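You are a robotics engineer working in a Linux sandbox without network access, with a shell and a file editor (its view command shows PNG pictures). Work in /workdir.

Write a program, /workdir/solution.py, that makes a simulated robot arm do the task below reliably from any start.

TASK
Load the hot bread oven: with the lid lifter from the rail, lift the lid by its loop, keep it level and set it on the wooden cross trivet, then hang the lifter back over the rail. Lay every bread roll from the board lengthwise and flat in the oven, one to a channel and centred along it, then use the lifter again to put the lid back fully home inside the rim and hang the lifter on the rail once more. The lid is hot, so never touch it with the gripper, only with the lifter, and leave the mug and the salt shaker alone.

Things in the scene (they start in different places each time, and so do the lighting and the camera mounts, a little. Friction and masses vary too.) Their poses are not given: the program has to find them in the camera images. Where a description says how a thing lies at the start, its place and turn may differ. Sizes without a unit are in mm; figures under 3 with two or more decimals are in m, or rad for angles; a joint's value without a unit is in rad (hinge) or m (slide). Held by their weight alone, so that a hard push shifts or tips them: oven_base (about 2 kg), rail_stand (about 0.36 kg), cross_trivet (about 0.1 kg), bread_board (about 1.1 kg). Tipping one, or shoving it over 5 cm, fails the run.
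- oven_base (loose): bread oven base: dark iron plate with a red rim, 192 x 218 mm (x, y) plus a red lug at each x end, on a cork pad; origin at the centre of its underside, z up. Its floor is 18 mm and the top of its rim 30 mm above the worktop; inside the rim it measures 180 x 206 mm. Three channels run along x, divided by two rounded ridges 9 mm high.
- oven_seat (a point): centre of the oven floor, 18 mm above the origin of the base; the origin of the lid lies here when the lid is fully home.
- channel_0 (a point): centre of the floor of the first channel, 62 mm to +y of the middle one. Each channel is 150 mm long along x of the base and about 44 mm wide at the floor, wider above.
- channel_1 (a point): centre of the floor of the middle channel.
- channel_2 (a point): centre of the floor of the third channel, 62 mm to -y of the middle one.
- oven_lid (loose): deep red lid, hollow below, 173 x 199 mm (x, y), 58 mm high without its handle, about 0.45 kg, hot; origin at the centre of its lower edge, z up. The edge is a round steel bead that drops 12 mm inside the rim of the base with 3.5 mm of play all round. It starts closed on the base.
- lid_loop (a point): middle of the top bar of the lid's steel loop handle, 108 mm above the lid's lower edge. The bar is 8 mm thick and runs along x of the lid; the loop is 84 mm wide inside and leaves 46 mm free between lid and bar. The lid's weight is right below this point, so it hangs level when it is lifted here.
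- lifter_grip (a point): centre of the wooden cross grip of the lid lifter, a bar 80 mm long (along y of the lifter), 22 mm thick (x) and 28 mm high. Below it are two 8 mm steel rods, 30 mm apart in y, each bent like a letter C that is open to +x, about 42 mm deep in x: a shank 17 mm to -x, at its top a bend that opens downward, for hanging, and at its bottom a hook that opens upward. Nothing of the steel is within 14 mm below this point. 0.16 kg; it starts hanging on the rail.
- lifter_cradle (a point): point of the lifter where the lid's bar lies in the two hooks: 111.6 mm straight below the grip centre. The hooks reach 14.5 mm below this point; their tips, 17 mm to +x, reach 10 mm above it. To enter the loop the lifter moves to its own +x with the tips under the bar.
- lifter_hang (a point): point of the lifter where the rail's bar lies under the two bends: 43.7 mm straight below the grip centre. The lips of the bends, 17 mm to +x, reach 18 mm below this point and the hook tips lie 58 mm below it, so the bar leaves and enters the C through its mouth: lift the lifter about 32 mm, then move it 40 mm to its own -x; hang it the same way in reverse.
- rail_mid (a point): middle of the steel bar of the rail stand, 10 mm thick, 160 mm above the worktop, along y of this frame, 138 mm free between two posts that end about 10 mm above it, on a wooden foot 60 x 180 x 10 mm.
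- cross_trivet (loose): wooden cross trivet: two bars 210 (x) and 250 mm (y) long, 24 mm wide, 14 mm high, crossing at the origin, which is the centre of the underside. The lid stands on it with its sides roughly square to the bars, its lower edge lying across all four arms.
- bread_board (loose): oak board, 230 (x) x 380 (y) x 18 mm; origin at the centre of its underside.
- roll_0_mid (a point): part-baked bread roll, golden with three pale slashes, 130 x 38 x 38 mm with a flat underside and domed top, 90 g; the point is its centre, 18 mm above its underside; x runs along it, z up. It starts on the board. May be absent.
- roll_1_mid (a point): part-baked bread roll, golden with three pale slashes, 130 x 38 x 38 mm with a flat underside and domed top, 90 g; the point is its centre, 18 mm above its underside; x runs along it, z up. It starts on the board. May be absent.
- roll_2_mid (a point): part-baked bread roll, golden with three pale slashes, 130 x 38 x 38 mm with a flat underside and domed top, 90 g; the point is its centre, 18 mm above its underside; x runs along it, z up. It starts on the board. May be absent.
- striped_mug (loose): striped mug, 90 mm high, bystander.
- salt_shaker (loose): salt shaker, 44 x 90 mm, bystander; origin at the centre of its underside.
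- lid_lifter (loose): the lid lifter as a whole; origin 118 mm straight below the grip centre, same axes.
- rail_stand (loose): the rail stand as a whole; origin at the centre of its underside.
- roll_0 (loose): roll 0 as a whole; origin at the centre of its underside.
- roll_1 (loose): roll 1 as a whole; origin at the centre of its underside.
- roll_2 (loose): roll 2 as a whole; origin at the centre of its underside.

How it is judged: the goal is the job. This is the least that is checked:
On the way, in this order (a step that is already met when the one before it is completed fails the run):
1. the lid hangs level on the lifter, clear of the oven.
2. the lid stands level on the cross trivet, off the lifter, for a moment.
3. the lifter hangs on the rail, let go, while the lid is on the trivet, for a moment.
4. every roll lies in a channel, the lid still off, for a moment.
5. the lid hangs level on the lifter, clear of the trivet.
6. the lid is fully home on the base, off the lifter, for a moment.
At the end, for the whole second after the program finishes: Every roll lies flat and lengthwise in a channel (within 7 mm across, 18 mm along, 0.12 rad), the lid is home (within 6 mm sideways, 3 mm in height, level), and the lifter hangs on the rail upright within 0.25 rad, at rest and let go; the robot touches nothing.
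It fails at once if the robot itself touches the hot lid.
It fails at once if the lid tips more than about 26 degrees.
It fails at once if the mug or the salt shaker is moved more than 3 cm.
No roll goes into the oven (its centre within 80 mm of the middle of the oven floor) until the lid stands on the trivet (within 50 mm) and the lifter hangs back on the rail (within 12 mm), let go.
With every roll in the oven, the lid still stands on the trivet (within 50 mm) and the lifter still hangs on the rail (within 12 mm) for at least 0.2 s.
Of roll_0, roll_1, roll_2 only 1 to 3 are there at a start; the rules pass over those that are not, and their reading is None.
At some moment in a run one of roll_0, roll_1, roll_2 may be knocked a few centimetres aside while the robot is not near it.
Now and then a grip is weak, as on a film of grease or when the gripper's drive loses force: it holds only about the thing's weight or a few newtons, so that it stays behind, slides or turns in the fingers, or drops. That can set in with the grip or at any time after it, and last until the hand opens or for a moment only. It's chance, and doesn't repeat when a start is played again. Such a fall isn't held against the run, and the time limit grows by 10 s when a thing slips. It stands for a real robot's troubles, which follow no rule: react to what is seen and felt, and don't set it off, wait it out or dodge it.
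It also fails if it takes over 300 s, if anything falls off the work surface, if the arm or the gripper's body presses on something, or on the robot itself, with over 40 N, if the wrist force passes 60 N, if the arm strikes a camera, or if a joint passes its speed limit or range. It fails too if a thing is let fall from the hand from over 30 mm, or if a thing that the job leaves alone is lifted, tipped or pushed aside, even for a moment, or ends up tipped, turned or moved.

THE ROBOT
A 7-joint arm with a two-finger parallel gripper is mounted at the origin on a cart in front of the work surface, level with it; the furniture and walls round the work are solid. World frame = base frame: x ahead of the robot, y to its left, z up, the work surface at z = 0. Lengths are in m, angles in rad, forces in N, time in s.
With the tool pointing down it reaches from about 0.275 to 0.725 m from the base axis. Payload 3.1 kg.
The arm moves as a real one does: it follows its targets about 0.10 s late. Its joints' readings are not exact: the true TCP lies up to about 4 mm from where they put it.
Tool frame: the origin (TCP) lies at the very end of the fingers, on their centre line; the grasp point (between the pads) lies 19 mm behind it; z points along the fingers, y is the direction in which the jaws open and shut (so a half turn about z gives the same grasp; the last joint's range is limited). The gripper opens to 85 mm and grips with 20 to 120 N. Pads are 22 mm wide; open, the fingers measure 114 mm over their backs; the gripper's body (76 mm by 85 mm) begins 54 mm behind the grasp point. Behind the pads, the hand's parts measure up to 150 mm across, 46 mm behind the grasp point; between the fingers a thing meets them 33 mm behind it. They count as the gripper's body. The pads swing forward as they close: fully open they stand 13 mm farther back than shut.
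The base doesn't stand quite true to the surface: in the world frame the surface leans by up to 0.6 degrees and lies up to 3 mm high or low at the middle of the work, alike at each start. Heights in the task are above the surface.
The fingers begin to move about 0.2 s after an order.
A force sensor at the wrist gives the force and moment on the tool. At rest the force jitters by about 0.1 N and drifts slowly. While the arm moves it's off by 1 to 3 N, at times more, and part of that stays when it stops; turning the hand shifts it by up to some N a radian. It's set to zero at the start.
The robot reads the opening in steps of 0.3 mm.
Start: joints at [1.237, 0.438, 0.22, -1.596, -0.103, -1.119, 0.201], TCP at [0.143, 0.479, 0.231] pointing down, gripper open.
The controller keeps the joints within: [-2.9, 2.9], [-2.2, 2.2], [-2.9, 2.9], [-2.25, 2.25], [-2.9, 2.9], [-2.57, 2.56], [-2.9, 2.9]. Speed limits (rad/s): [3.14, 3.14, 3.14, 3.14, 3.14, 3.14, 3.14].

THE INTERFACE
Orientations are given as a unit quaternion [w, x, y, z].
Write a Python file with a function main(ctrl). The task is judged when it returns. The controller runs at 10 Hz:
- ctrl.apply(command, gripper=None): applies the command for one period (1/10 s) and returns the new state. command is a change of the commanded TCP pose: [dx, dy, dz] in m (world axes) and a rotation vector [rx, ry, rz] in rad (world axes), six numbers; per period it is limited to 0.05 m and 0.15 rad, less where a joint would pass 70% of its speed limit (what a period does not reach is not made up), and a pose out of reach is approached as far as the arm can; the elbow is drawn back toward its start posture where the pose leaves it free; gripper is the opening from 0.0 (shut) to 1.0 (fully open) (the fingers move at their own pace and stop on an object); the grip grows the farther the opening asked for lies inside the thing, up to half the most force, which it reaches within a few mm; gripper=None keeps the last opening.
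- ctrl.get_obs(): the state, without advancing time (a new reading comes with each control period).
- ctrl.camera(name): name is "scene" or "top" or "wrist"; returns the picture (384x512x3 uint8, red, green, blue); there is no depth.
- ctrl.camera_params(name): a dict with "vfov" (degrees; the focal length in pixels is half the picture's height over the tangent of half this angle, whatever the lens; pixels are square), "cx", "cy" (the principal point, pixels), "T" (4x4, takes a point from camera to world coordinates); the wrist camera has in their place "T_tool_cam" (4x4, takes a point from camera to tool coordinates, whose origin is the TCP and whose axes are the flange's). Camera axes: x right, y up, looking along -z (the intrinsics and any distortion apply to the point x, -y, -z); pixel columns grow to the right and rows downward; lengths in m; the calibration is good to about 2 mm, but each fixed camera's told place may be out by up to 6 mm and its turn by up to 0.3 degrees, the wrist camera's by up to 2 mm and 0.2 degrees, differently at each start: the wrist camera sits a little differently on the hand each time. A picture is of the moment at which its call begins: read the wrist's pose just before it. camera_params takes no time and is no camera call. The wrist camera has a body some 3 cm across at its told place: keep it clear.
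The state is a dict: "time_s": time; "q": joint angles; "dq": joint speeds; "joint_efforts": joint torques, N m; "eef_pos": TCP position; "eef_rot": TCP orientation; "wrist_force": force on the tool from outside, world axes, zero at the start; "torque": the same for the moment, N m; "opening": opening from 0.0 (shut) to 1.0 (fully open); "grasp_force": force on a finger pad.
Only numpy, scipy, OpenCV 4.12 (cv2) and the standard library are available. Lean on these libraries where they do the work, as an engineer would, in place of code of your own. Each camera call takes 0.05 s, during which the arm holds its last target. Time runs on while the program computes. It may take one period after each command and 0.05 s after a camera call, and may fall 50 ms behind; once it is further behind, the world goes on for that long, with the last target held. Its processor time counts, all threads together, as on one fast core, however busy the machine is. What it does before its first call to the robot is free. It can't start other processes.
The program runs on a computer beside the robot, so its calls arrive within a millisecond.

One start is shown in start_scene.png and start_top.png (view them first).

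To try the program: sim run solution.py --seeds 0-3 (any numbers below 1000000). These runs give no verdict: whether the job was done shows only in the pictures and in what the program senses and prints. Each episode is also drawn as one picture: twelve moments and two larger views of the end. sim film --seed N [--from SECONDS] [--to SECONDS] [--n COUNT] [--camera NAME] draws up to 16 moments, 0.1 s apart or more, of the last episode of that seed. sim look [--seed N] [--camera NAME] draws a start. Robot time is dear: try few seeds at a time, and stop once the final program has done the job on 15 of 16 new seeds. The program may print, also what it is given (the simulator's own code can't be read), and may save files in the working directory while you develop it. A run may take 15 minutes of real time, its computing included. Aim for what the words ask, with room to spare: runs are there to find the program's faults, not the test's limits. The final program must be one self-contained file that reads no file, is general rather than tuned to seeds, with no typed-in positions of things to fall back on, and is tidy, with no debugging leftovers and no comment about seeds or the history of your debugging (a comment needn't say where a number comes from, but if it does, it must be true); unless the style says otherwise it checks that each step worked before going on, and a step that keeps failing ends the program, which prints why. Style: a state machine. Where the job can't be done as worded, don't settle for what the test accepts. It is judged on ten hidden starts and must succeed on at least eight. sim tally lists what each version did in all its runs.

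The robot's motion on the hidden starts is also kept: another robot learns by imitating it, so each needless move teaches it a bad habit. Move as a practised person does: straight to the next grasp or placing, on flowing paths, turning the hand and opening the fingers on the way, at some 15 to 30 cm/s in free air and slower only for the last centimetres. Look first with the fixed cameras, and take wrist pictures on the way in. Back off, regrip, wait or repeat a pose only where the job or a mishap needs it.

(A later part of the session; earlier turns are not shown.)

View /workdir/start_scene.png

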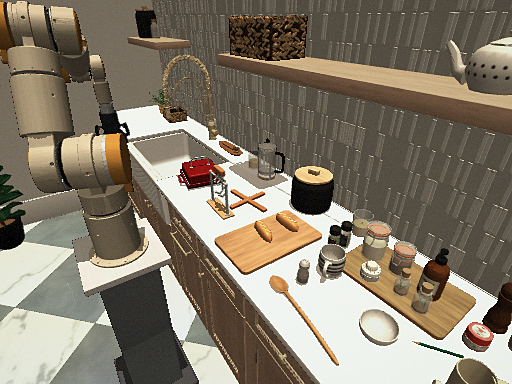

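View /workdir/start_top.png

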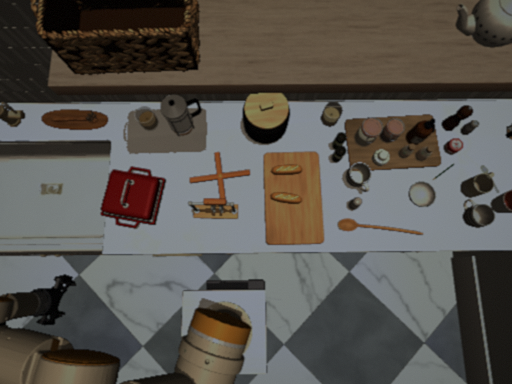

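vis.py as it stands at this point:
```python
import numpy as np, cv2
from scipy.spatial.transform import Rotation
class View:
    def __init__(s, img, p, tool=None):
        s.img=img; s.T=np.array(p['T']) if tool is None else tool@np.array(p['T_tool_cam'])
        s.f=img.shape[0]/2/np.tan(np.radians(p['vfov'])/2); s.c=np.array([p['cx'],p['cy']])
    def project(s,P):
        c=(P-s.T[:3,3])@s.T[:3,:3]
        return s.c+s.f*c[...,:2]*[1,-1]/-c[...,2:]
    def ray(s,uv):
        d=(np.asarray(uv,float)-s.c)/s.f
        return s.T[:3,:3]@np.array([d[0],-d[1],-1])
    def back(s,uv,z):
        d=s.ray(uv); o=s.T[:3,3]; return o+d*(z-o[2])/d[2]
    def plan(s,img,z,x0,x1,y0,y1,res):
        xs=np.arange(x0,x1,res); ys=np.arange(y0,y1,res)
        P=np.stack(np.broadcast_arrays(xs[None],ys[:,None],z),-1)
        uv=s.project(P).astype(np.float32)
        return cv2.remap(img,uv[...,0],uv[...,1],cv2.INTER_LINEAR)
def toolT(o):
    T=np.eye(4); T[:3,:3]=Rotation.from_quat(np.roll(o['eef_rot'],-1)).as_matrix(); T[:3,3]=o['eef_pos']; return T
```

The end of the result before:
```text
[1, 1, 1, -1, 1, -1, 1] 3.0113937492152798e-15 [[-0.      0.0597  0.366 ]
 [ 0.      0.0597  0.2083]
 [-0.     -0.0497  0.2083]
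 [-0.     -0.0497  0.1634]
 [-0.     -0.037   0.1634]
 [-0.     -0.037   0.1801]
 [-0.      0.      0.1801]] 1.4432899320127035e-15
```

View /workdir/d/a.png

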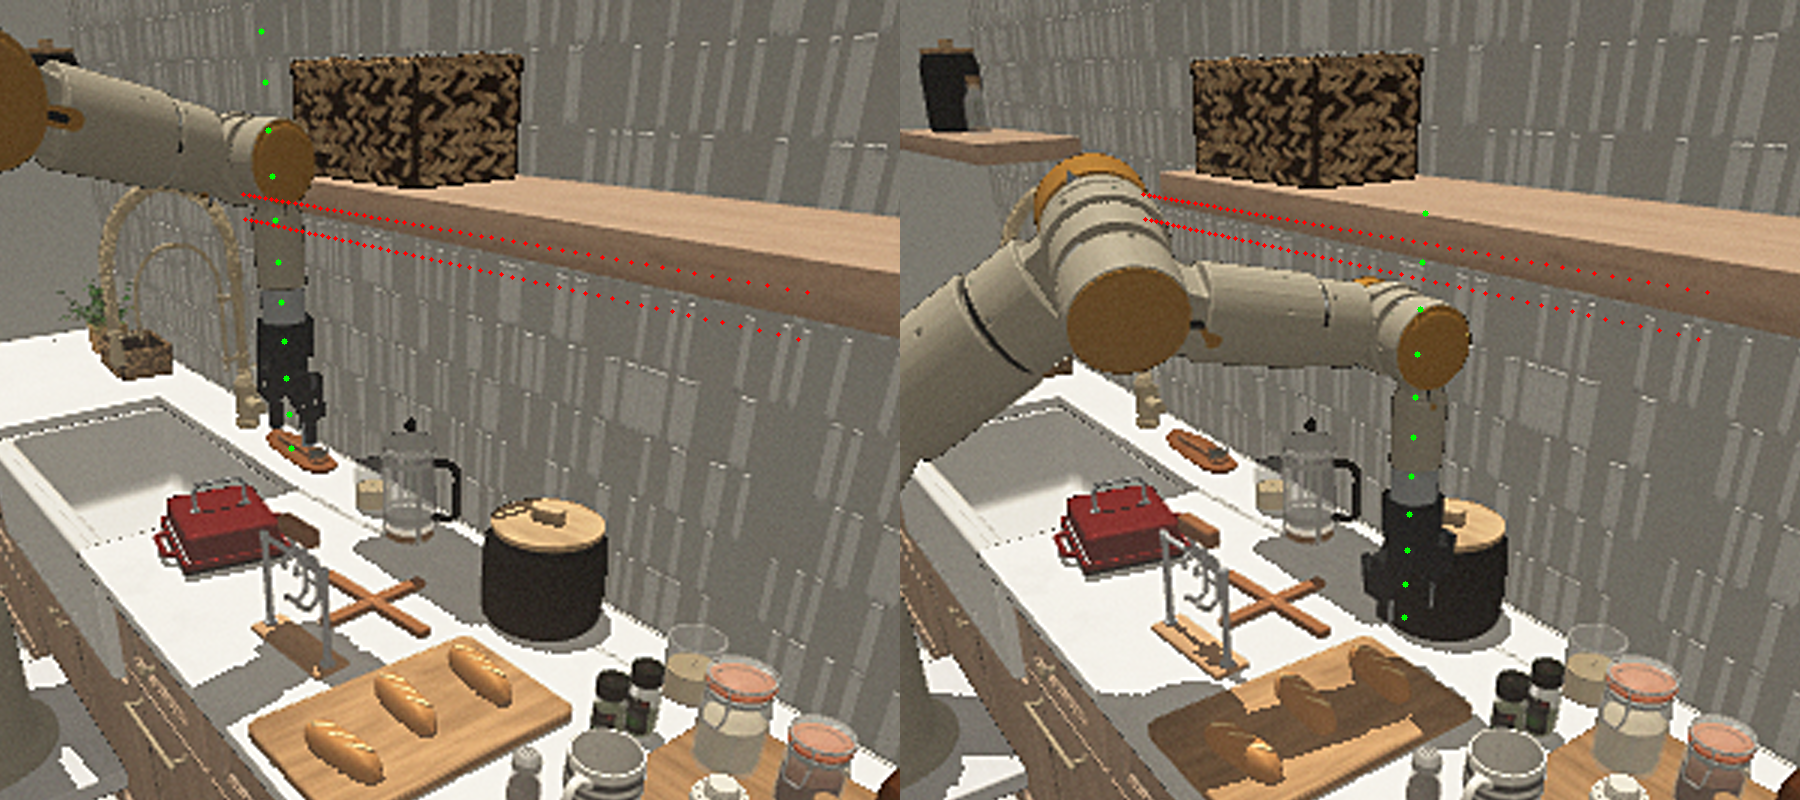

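```bash
cd /workdir; cat > v6.py <<'E'
import pickle
from vis import *
np.set_printoptions(precision=4,suppress=True,linewidth=170)
D=[pickle.load(open(f'd/s{k}.pkl','rb')) for k in range(8)]
out=[]
for d in D[:4]:
  row=[]
  for n in('top','scene'):
    v=View(d[n],d[n+'_p'])
    ys=np.arange(-.45,-.1,.001); zs=np.arange(.70,.45,-.001)
    P=np.stack(np.broadcast_arrays(.70,ys[None],zs[:,None]),-1);uv=v.project(P).astype(np.float32)
    im=cv2.remap(d[n],uv[...,0],uv[...,1],cv2.INTER_LINEAR); row.append(im)
    pr=im.astype(float).mean(1).sum(1); g=np.abs(np.gradient(pr))
    from scipy.signal import find_peaks
    pk=find_peaks(g,height=1.5,distance=8)[0]; print(n,[(round(float(zs[i]),3),round(float(g[i]),1)) for i in pk],v.T[:3,3])
  out.append(np.hstack(row))
cv2.imwrite('d/a.png',cv2.convertScaleAbs(np.vstack(out)[...,::-1],alpha=1.5))
E
python3 v6.py
```

View /workdir/d/a.png

```text
top [(0.571, 11.6), (0.522, 6.9), (0.501, 13.7), (0.493, 5.8), (0.479, 1.5)] [ 0.2521 -0.1368  1.4427]
scene [(0.696, 7.6), (0.669, 2.9), (0.66, 2.0), (0.648, 36.7), (0.637, 12.0), (0.628, 7.0), (0.613, 4.1), (0.603, 66.7), (0.594, 3.2), (0.581, 2.7), (0.567, 4.3), (0.553, 21.2), (0.544, 1.6), (0.478, 19.7), (0.47, 3.7)] [-0.0677 -1.07    0.7767]
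top [(0.578, 11.0), (0.528, 7.4), (0.498, 17.2)] [ 0.2507 -0.118   1.4235]
scene [(0.694, 6.9), (0.686, 4.2), (0.675, 1.6), (0.659, 2.3), (0.651, 27.5), (0.639, 16.4), (0.625, 3.6), (0.611, 46.8), (0.6, 2.6), (0.588, 2.4), (0.575, 3.7), (0.562, 15.8), (0.551, 7.2), (0.48, 12.2), (0.472, 2.5)] [-0.0727 -1.0813  0.7638]
top [(0.558, 13.2), (0.51, 7.5), (0.482, 14.0), (0.457, 1.5)] [ 0.2504 -0.1287  1.4189]
scene [(0.694, 7.4), (0.683, 3.8), (0.675, 2.6), (0.666, 2.2), (0.658, 4.1), (0.65, 25.6), (0.635, 14.8), (0.623, 3.0), (0.615, 4.2), (0.606, 59.0), (0.597, 2.4), (0.579, 2.1), (0.571, 2.4), (0.558, 16.8), (0.55, 6.1), (0.479, 13.1)] [-0.0565 -1.0629  0.7665]
top [(0.579, 14.4), (0.53, 3.1), (0.499, 13.9)] [ 0.2369 -0.1364  1.4479]
scene [(0.698, 6.2), (0.686, 3.8), (0.674, 2.2), (0.65, 33.2), (0.637, 15.6), (0.615, 4.5), (0.606, 54.0), (0.597, 2.0), (0.585, 2.6), (0.57, 4.3), (0.555, 17.5), (0.545, 2.0), (0.479, 14.9), (0.471, 3.2)] [-0.0773 -1.0817  0.7724]
```

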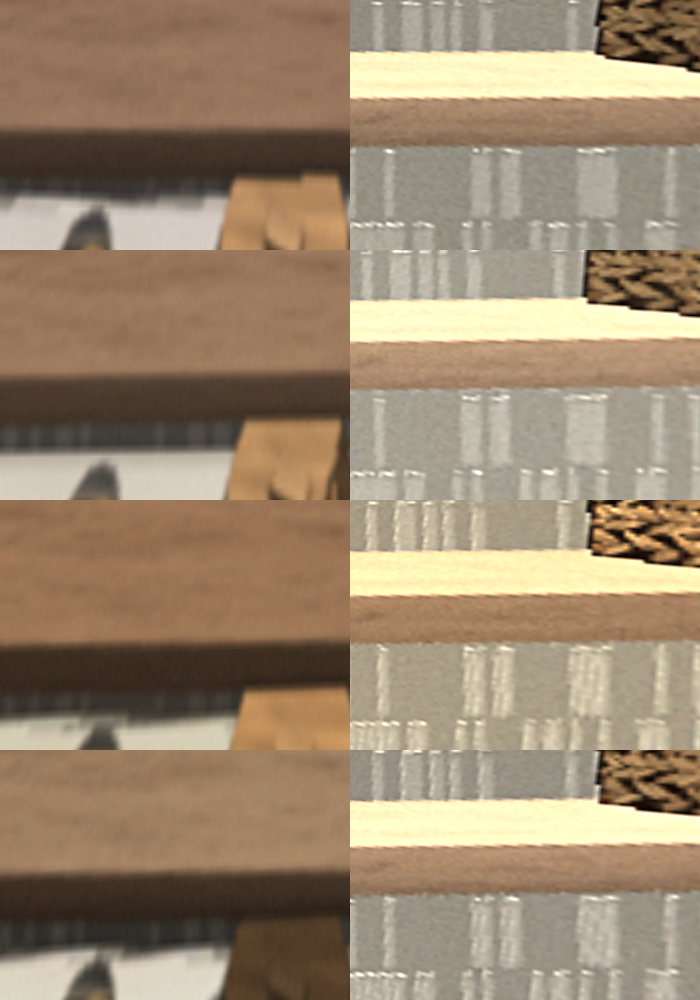

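```bash
cd /workdir; cat > p_head.py <<'E'
import itertools

import cv2
import numpy as np
from scipy.optimize import least_squares
from scipy.spatial.transform import Rotation

cv2.setNumThreads(1)
MM = 0.001
E
cat > p_vis.py <<'E'


# ---------------------------------------------------------------- poses

def pose(x=0.0, y=0.0, z=0.0, yaw=0.0, pitch=0.0, roll=0.0):
    """4x4 transform: turned by roll (x), pitch (y) and yaw (z), then shifted."""
    T = np.eye(4)
    T[:3, :3] = Rotation.from_euler("xyz", [roll, pitch, yaw]).as_matrix()
    T[:3, 3] = x, y, z
    return T


def carry(T, points):
    return np.asarray(points) @ T[:3, :3].T + T[:3, 3]


def yaw_of(T):
    return np.arctan2(T[1, 0], T[0, 0])


def nearest_turn(angle, near, period=np.pi):
    """The angle equivalent to `angle` that lies closest to `near`."""
    return angle + period * np.round((near - angle) / period)


def tool_pose(obs):
    T = np.eye(4)
    T[:3, :3] = Rotation.from_quat(np.roll(obs["eef_rot"], -1)).as_matrix()
    T[:3, 3] = obs["eef_pos"]
    return T


# ---------------------------------------------------------------- shapes (mm)

SPHERE = np.array([d / np.linalg.norm(d) for d in itertools.product((-1, 0, 1), repeat=3) if any(d)])
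RED, WOOD, CRUST = range(3)     # colour maps: log(R/G), log(R/B), log(G/B)


def box(size, centre, radius=0.0):
    """Vertices of a box with rounded edges."""
    corners = np.array(list(itertools.product((-1, 1), repeat=3))) * (np.array(size) / 2 - radius)
    if radius:
        corners = (corners[:, None] + radius * SPHERE).reshape(-1, 3)
    return (corners + centre) * MM


def rod(a, b, radius):
    return (np.array([a, b])[:, None] + radius * SPHERE).reshape(-1, 3) * MM


def loaf():
    rings = []
    for x in (-65, -62, -57, -48, -35, -18, 0, 18, 35, 48, 57, 62, 65):
        scale = (1 - abs(x / 65) ** 3) ** 0.5
        for a in np.linspace(0, 2 * np.pi, 16, endpoint=False):
            rings.append((x, 19 * scale * np.cos(a), max(0.0, 15 + 23 * scale * np.sin(a))))
    return np.array(rings) * MM


class Part:
    """A convex solid whose outline shows as a step of about `step` in one colour map.

    A step of 0 marks a part that is not measured and only hides the others."""

    def __init__(self, vertices, colour=WOOD, step=0.0):
        self.vertices, self.colour, self.step = vertices, colour, step


RIM = Part(box((192, 218, 14), (0, 0, 23), 2), RED, 0.8)
LUGS = [Part(box((34, 84, 10), (s * 108, 0, 24))) for s in (-1, 1)]
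LID_BODY = Part(np.vstack([box((167, 193, 8), (0, 0, 6), 4), box((160, 186, 20), (0, 0, 48), 10)]), RED, 0.8)
LID_LOOP = [Part(rod((-36, 0, 108), (36, 0, 108), 4), RED, -0.8)] + [
    Part(rod((s * 46, 0, 58), (s * 46, 0, 100), 4)) for s in (-1, 1)] + [
    Part(box((20, 20, 3), (s * 46, 0, 59), 1.5)) for s in (-1, 1)]
TRIVET = [Part(box((210, 24, 14), (0, 0, 7), 1.5), WOOD, 0.5), Part(box((24, 250, 14), (0, 0, 7), 1.5), WOOD, 0.5)]
BOARD = [Part(box((230, 380, 18), (0, 0, 9), 3), WOOD, 0.5)]
ROLL = [Part(loaf(), CRUST, 0.12)]
FOOT = Part(box((60, 180, 10), (0, 0, 5), 1.5), WOOD, 0.4)
RAIL = Part(rod((0, -75, 160), (0, 75, 160), 5), WOOD, -0.4)
POSTS = [Part(rod((0, s * 75, 10), (0, s * 75, 163), 7)) for s in (-1, 1)]
GRIP = Part(box((22, 80, 28), (0, 0, 0), 5), WOOD, 0.3)


def hand_parts(opening):
    """Rough solids of the gripper in the tool frame, for masking it in wrist pictures."""
    half = 42.5 * opening
    back = 13 * opening ** 2
    parts = [Part(box((76, 90, 30), (0, 0, -94)))]
    for s in (-1, 1):
        parts.append(Part(box((25, 12, 42), (0, s * (half + 4), -20 - back))))
        parts.append(Part(np.vstack([box((32, 32, 10), (0, s * (half + 15), -44 - back)),
                                     box((42, 64, 10), (0, s * 42, -95))])))
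    return parts


# ---------------------------------------------------------------- pictures

class View:
    """One picture with its camera, as colour maps that shadows hardly change."""

    def __init__(self, image, params, obs):
        self.hand = []
        if "T" in params:
            self.T = np.array(params["T"])
        else:
            tool = tool_pose(obs)
            self.T = tool @ np.array(params["T_tool_cam"])
            self.hand = [(part, tool) for part in hand_parts(obs["opening"])]
        self.size = np.array(image.shape[1::-1])
        self.focal = image.shape[0] / 2 / np.tan(np.radians(params["vfov"]) / 2)
        self.centre = np.array([params["cx"], params["cy"]])
        r, g, b = cv2.split(cv2.log(image.astype(np.float32) + 4))
        self.maps = [cv2.GaussianBlur(m, (0, 0), 0.8) for m in (r - g, r - b, g - b)]

    def project(self, points):
        local = (points - self.T[:3, 3]) @ self.T[:3, :3]
        return self.centre + self.focal * local[..., :2] * (1, -1) / np.maximum(-local[..., 2:], MM)

    def sample(self, colour, pixels):
        grid = pixels.astype(np.float32).reshape(len(pixels), -1, 2)
        values = cv2.remap(self.maps[colour], grid, None, cv2.INTER_LINEAR, borderMode=cv2.BORDER_REPLICATE)
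        return values.reshape(pixels.shape[:-1])

    def silhouette(self, part, T):
        """Vertices on the part's outline, and their pixels."""
        pixels = self.project(carry(T, part.vertices))
        hull = cv2.convexHull(pixels.astype(np.float32), returnPoints=False)[:, 0]
        return part.vertices[hull], pixels[hull]

    def outline(self, placed, others=()):
        """Points along the unhidden outlines of the placed parts: (index, points, outward normals)."""
        solids = list(placed) + list(others) + self.hand
        hulls = [self.silhouette(part, T) for part, T in solids]
        heights = [carry(T, part.vertices.mean(0))[2] for part, T in solids]
        found = []
        for i, (part, T) in enumerate(placed):
            if not part.step:
                continue
            vertices, pixels = (np.vstack([a, a[:1]]) for a in hulls[i])
            edges = np.diff(pixels, axis=0)
            lengths = np.linalg.norm(edges, axis=1)
            run = np.r_[0, np.cumsum(lengths)]
            at = np.arange(1.0, run[-1], max(2.5, run[-1] / 120))
            edge = np.searchsorted(run, at) - 1
            points = np.column_stack([np.interp(at, run, c) for c in vertices.T])
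            normals = edges[edge, ::-1] * (1, -1) / lengths[edge, None]
            uv = self.project(carry(T, points))
            keep = np.all((uv > 4) & (uv < self.size - 5), axis=1)
            for j, (other, _) in enumerate(solids):
                merges = other.colour == part.colour and other.step == part.step
                if j != i and (merges or heights[j] > heights[i] - 8 * MM):
                    keep &= outside(hulls[j][1], uv) > 2
            if keep.any():
                found.append((i, points[keep], normals[keep]))
        return found


def outside(polygon, pixels):
    """How far the pixels lie outside a convex polygon (negative inside)."""
    edges = np.roll(polygon, -1, axis=0) - polygon
    normals = edges[:, ::-1] * (1, -1) / (np.linalg.norm(edges, axis=1, keepdims=True) + 1e-9)
    return (pixels @ normals.T - (polygon * normals).sum(1)).max(1)


def step_at(view, part, pixels, normals):
    """The colour step across an outline, as a share of the step the part should show."""
    return (view.sample(part.colour, pixels - 1.5 * normals) - view.sample(part.colour, pixels + 1.5 * normals)) / part.step


def best_shift(view, placed, others, reach):
    """The horizontal shift within `reach` that best lays the outlines on the picture's edges."""
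    steps = np.linspace(-reach, reach, 2 * min(int(reach / (2 * MM)), 12) + 1)
    shifts = np.array([(x, y, 0) for x in steps for y in steps])
    score = -0.01 * np.linalg.norm(shifts, axis=1) / reach
    for i, points, normals in view.outline(placed, others):
        part, T = placed[i]
        pixels = view.project(carry(T, points[::2])[None] + shifts[:, None])
        score = score + np.clip(step_at(view, part, pixels, normals[::2]), 0, 1).sum(1)
    return shifts[score.argmax(), :2]


def find_edges(view, placed, others, reach):
    """Edge pixels near the predicted outlines, and how many were looked for."""
    offsets = np.arange(-reach, reach + 0.1, 0.5)
    matches, sought = [], 0
    for i, points, normals in view.outline(placed, others):
        part, T = placed[i]
        uv = view.project(carry(T, points))
        steps = step_at(view, part, uv[:, None] + offsets[:, None] * normals[:, None], normals[:, None])
        k = (steps * (1 - 0.4 * np.abs(offsets) / reach))[:, 1:-1].argmax(1) + 1
        near = np.clip(k[:, None] + np.arange(-4, 5), 0, len(offsets) - 1)
        peak = np.take_along_axis(steps, near, 1)
        weights = np.maximum(peak - 0.5 * peak.max(1, keepdims=True), 1e-9)
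        at = (weights * offsets[near]).sum(1) / weights.sum(1)
        good = (peak.max(1) > 0.5) & (np.abs(at) < reach - 0.75)
        sought += len(points)
        if good.any():
            matches.append((i, points[good], normals[good], (uv + at[:, None] * normals)[good]))
    return matches, sought


def fit(views, model, guess, sigma, others=(), reach=0.0):
    """Fit a model's outlines to pictures, starting from `guess`, which is trusted to `sigma`.

    model(values) gives a list of (part, pose); values[:2] are x and y, searched over `reach` first.
    Returns the values, the share of the outline that was found, and the number of points found."""
    start, sigma = np.array(guess, float), np.array(sigma, float)
    if reach:
        start[:2] += best_shift(views[0], model(start), others, reach)
    scaled = np.zeros(len(start))
    for pixels in (6, 3.5):
        placed = model(start + scaled * sigma)
        edges = [(view, *find_edges(view, placed, others, pixels)) for view in views]

        def misfit(u):
            placed = model(start + u * sigma)
            return np.concatenate([u] + [((view.project(carry(placed[i][1], points)) - seen) * normals).sum(1)
                                         for view, matches, _ in edges for i, points, normals, seen in matches])

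        def robust(squares):
            rho = np.array([np.log1p(squares), 1 / (1 + squares), 0 * squares])
            rho[0, :len(start)], rho[1, :len(start)] = squares[:len(start)], 1
            return rho

        result = least_squares(misfit, scaled, loss=robust, f_scale=pixels / 5, max_nfev=5)
        scaled = result.x
    found = int((np.abs(result.fun[len(start):]) < 1.5).sum())
    return start + scaled * sigma, found / max(1, sum(sought for _, _, sought in edges)), found


def rigid(parts):
    """Model of a solid thing: values are x, y, z, yaw and, if given, pitch and roll."""
    def model(values):
        T = pose(*values)
        return [(part, T) for part in parts]
    return model


def closed_oven(values):
    base = pose(*values)
    lid = base @ pose(z=0.018)
    return [(part, base) for part in [RIM] + LUGS] + [(part, lid) for part in [LID_BODY] + LID_LOOP]


def hung_lifter(values):
    """Model of the stand with the lifter: x, y, z, yaw, the lifter's place along the rail, its lean."""
    stand = pose(*values[:4])
    grip = stand @ pose(0, values[4], 0.160, 0, values[5]) @ pose(z=0.0437)
    return [(part, stand) for part in [FOOT, RAIL] + POSTS] + [(GRIP, grip)]


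class Plan:
    """A fixed camera's picture redrawn as a map of the work area, for finding things without a guess."""

    CELL = 4 * MM

    def __init__(self, view, height):
        self.xs, self.ys = np.arange(0.2, 0.86, self.CELL), np.arange(-0.6, 0.6, self.CELL)
        pixels = view.project(np.stack(np.broadcast_arrays(self.xs[None], self.ys[:, None], height), -1))
        maps = [view.sample(colour, pixels) for colour in (RED, WOOD, CRUST)]
        neutral = maps[WOOD] < np.median(maps[WOOD])
        self.maps = [m - np.median(m[neutral]) for m in maps]

    def footprint(self, parts, T):
        mask = np.zeros((len(self.ys), len(self.xs)), np.uint8)
        for part in parts:
            cells = (carry(T, part.vertices)[:, :2] - (self.xs[0], self.ys[0])) / self.CELL
            cv2.fillConvexPoly(mask, cv2.convexHull(np.round(cells * 16).astype(np.int32)), 1, shift=4)
        return mask

    def search(self, image, parts, turns=30):
        """Where the parts' footprint best covers the image with nothing round it: (x, y, yaw), score."""
        half = int(max(np.linalg.norm(p.vertices[:, :2], axis=1).max() for p in parts) / self.CELL) + 5
        best = (None, -np.inf)
        for yaw in np.linspace(-np.pi / 2, np.pi / 2, turns, endpoint=False):
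            inner = self.footprint(parts, pose(self.xs[half], self.ys[half], 0, yaw))[:2 * half + 1, :2 * half + 1]
            band = cv2.dilate(inner, np.ones((7, 7))) - inner
            kernel = (inner / inner.sum() - band / band.sum()).astype(np.float32)
            _, score, _, (i, j) = cv2.minMaxLoc(cv2.filter2D(image, -1, kernel, borderType=cv2.BORDER_CONSTANT))
            if score > best[1]:
                best = ((self.xs[i], self.ys[j], yaw), score)
        return best
E
cat > dv.py <<'E'
import pickle,time
exec(open('/workdir/p_head.py').read()+open('/workdir/p_vis.py').read())
np.set_printoptions(precision=4,suppress=True,linewidth=170)
def draw(im,v,placed,others=(),k=3,crop=True,hand=False):
    im=cv2.resize(im[...,::-1],None,fx=k,fy=k,interpolation=cv2.INTER_CUBIC); allp=[]
    for i,pts,n in v.outline(placed,others):
        for u in v.project(carry(placed[i][1],pts)): u=(u+.5)*k-.5; allp.append(u); cv2.circle(im,tuple(int(round(a)) for a in u),1,(0,255,0),-1)
    if hand:
        for p,T in v.hand: cv2.polylines(im,[(v.silhouette(p,T)[1]*k).astype(np.int32)],True,(255,255,0))
    if crop and allp:
        a=np.maximum(np.min(allp,0)-25,0).astype(int);b=(np.max(allp,0)+25).astype(int); im=im[a[1]:b[1],a[0]:b[0]]
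    return im
def tile(ims,n,f='d/a.png'):
    h=max(i.shape[0] for i in ims);w=max(i.shape[1] for i in ims)
    ims=[cv2.copyMakeBorder(i,0,h-i.shape[0],0,w-i.shape[1],0) for i in ims]
    while len(ims)%n: ims.append(ims[0]*0)
    cv2.imwrite(f,np.vstack([np.hstack(ims[i:i+n]) for i in range(0,len(ims),n)]))
def survey(top,scene):
    plan=Plan(top,.02)
    red=np.clip(plan.maps[RED]/.4-1.5,0,1); wood=np.clip(plan.maps[CRUST]/.25,0,1)*(1-red)
    S=(.01,.01,.001,.1);out={}
    (x,y,a),s=plan.search(red,[RIM]+LUGS); out['oven']=(closed_oven,*fit([top],closed_oven,(x,y,0,a),S,reach=.02),s)
    for n,parts in (('board',BOARD),('trivet',TRIVET),('foot',[FOOT])):
        (x,y,a),s=plan.search(wood,parts); out[n]=(rigid(parts),*fit([top],rigid(parts),(x,y,0,a),S),s)
        wood=wood*(1-cv2.dilate(plan.footprint(parts,pose(*out[n][1])),np.ones((3,3))))
    st=out.pop('foot')[1]; best=[]
    for s in np.arange(-.05,.051,.005):
      for l in (-.15,.15):
        pl=hung_lifter(np.r_[st,s,l]); sc=0
        for v in (top,):
          for i,p,n in v.outline(pl[-1:]): sc+=np.clip(step_at(v,GRIP,v.project(carry(pl[-1][1],p)),n),0,1).mean()
        best.append((sc,s,l))
    sc,s,l=max(best)
    out['rail']=(hung_lifter,*fit([top],hung_lifter,np.r_[st,s,l],S+(.01,.1)),sc)
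    on=cv2.erode(plan.footprint(BOARD,pose(*out['board'][1])),np.ones((3,3)))>0
    cr=np.clip((plan.maps[CRUST]-np.median(plan.maps[CRUST][on]))/.15,0,1)*on
    for k in range(4):
        (x,y,a),s=plan.search(cr,ROLL); out['roll%d'%k]=(rigid(ROLL),*fit([top],rigid(ROLL),(x,y,.018,a),S,reach=.008),s)
        cr=cr*(1-cv2.dilate(plan.footprint(ROLL,pose(x,y,0,a)),np.ones((3,3))))
    return out
E
cat > t1.py <<'E'
from dv import *
D=[pickle.load(open(f'd/s{k}.pkl','rb')) for k in range(8)]
ims=[]
for d in D:
    t=time.time();top=View(d['top'],d['top_p'],0); o=survey(top,None); print(time.time()-t)
    for k,v in o.items(): print(' ',k,v[1],np.round(v[2:],2))
    ims.append(draw(cv2.convertScaleAbs(d['top'],alpha=1.6),top,sum([v[0](v[1]) for v in o.values() if v[-1]>.25],[]),k=3))
tile(ims,2)
E
python3 t1.py
```

View /workdir/d/a.png

```text
0.9188220500946045
  oven [ 0.465  -0.299  -0.0002  0.0369] [ 0.93 68.    0.7 ]
  board [ 0.4753  0.283  -0.0009  1.5026] [  0.92 111.     0.87]
  trivet [ 0.5856 -0.035  -0.0001 -0.0101] [ 0.99 81.    0.76]
  rail [ 0.8331 -0.1793  0.      0.0079 -0.0293  0.1141] [ 0.22 18.    0.35]
  roll0 [ 0.4695  0.2562  0.018  -1.6   ] [ 0.97 28.    0.62]
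  roll1 [ 0.5269  0.2648  0.018  -0.7323] [0.07 2.   0.02]
  roll2 [0.3885 0.3752 0.018  0.0066] [ 0.37 11.    0.02]
  roll3 [ 0.3072  0.3177  0.018  -1.5099] [ 0.37 11.    0.02]
0.8854048252105713
  oven [ 0.5276  0.34   -0.0001 -0.1941] [ 0.97 60.    0.72]
  board [ 0.4995 -0.2882 -0.0009 -1.5566] [  0.94 113.     0.92]
  trivet [ 0.6312 -0.0008 -0.0001  0.1007] [ 0.96 79.    0.77]
  rail [ 0.8395 -0.1771  0.     -0.0126 -0.029   0.2128] [ 0.19 16.    0.28]
  roll0 [ 0.4967 -0.2768  0.018  -1.5959] [ 0.97 28.    0.71]
  roll1 [ 0.377  -0.3111  0.018  -1.35  ] [ 1.   30.    0.71]
  roll2 [ 0.6203 -0.2772  0.018   1.5037] [ 1.   29.    0.71]
  roll3 [ 0.5972 -0.2761  0.018   1.4993] [0.24 7.   0.02]
0.8893783092498779
  oven [0.4492 0.3057 0.     0.0309] [ 0.96 53.    0.74]
  board [ 0.4946 -0.2808 -0.0009 -1.6102] [  0.93 112.     0.9 ]
  trivet [ 0.6195  0.0014 -0.0001 -0.003 ] [ 0.95 79.    0.72]
  rail [ 0.8294 -0.1691  0.     -0.0253 -0.0293  0.1767] [ 0.22 18.    0.34]
  roll0 [ 0.6168 -0.2916  0.018   1.4215] [ 1.  29.   0.7]
  roll1 [ 0.3249 -0.2244  0.018   1.5045] [ 0.47 14.    0.02]
  roll2 [ 0.5708 -0.302   0.018  -0.8337] [0.24 7.   0.02]
  roll3 [ 0.6559 -0.3004  0.018   1.4862] [ 0.38 11.    0.02]
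0.8200263977050781
  oven [ 0.5313  0.2786  0.     -0.1658] [ 0.95 52.    0.69]
  board [ 0.5094 -0.2738 -0.0007  1.5031] [  0.95 112.     0.81]
  trivet [ 0.5977 -0.0016 -0.0001 -0.0188] [ 0.83 67.    0.68]
  rail [ 0.4604 -0.0084 -0.      0.1097  0.0005 -0.0579] [ 0.81 51.    0.67]
  roll0 [ 0.5157 -0.2951  0.018  -1.5642] [ 0.97 28.    0.72]
  roll1 [ 0.3853 -0.2516  0.018   1.4639] [ 0.97 28.    0.71]
  roll2 [ 0.3408 -0.2114  0.018   1.4912] [ 0.48 14.    0.02]
  roll3 [ 0.4431 -0.1725  0.018  -0.0889] [ 0.38 11.    0.02]
0.8850207328796387
  oven [ 0.4418 -0.2808 -0.0002 -0.0881] [ 0.89 63.    0.76]
  board [ 0.5718  0.3212 -0.0009  1.3883] [  0.92 108.     0.77]
  trivet [ 0.6238 -0.0437 -0.0001 -0.0213] [ 0.9  73.    0.71]
  rail [ 0.4842 -0.0271 -0.0001 -0.0299 -0.0115  0.0268] [ 0.82 53.    0.8 ]
  roll0 [0.5861 0.3429 0.018  1.302 ] [ 0.89 25.    0.64]
  roll1 [ 0.5995  0.2124  0.018  -0.15  ] [ 0.39 11.    0.02]
  roll2 [0.4103 0.3916 0.018  1.409 ] [ 0.48 14.    0.02]
  roll3 [ 0.624   0.254   0.018  -0.1047] [0.   0.   0.01]
0.8152496814727783
  oven [ 0.4721  0.2581 -0.0001 -0.1695] [ 0.97 61.    0.76]
  board [ 0.5101 -0.2525 -0.001  -1.5354] [  0.93 112.     0.9 ]
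  trivet [ 0.6112  0.0246 -0.0001 -0.0268] [ 0.95 78.    0.68]
  rail [ 0.8234 -0.175  -0.      0.0404  0.0409  0.149 ] [ 0.14 12.    0.18]
  roll0 [ 0.39   -0.2294  0.018  -1.3411] [ 0.97 29.    0.67]
  roll1 [ 0.6279 -0.248   0.018  -1.3557] [ 0.97 28.    0.67]
  roll2 [ 0.5162 -0.2608  0.018  -1.4714] [ 0.93 27.    0.64]
  roll3 [ 0.337  -0.2089  0.018  -1.5523] [ 0.47 14.    0.02]
0.7803235054016113
  oven [ 0.4513  0.3655 -0.     -0.0453] [ 0.95 59.    0.65]
  board [ 0.5143 -0.301  -0.0007  1.5122] [  0.96 113.     0.84]
  trivet [ 0.6236 -0.0104 -0.0001 -0.0003] [ 1.   80.    0.75]
  rail [ 0.839  -0.1726  0.0001 -0.0225  0.0354  0.1475] [ 0.13 11.    0.26]
  roll0 [ 0.5167 -0.3342  0.018   1.4796] [ 0.76 22.    0.46]
  roll1 [ 0.6378 -0.2753  0.018   1.4928] [ 0.79 22.    0.39]
  roll2 [ 0.3898 -0.3099  0.018   1.3833] [ 0.83 24.    0.38]
  roll3 [ 0.4415 -0.354   0.018   0.8728] [0.07 2.   0.04]
0.8027892112731934
  oven [ 0.4926 -0.3101 -0.0002 -0.103 ] [ 0.89 64.    0.75]
  board [ 0.5673  0.3335 -0.0008 -1.5155] [  0.95 114.     0.74]
  trivet [ 0.6124 -0.0261 -0.0001 -0.0737] [ 0.93 77.    0.65]
  rail [ 0.4742 -0.016  -0.      0.1194 -0.0201 -0.0725] [ 0.77 48.    0.74]
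  roll0 [0.5672 0.3414 0.018  1.4883] [ 0.9  27.    0.66]
  roll1 [ 0.391   0.3642  0.018  -1.518 ] [ 0.45 14.    0.02]
  roll2 [0.6832 0.3855 0.018  0.0064] [0.07 2.   0.02]
  roll3 [ 0.6878  0.4259  0.018  -0.0329] [ 0.45 13.    0.02]
```

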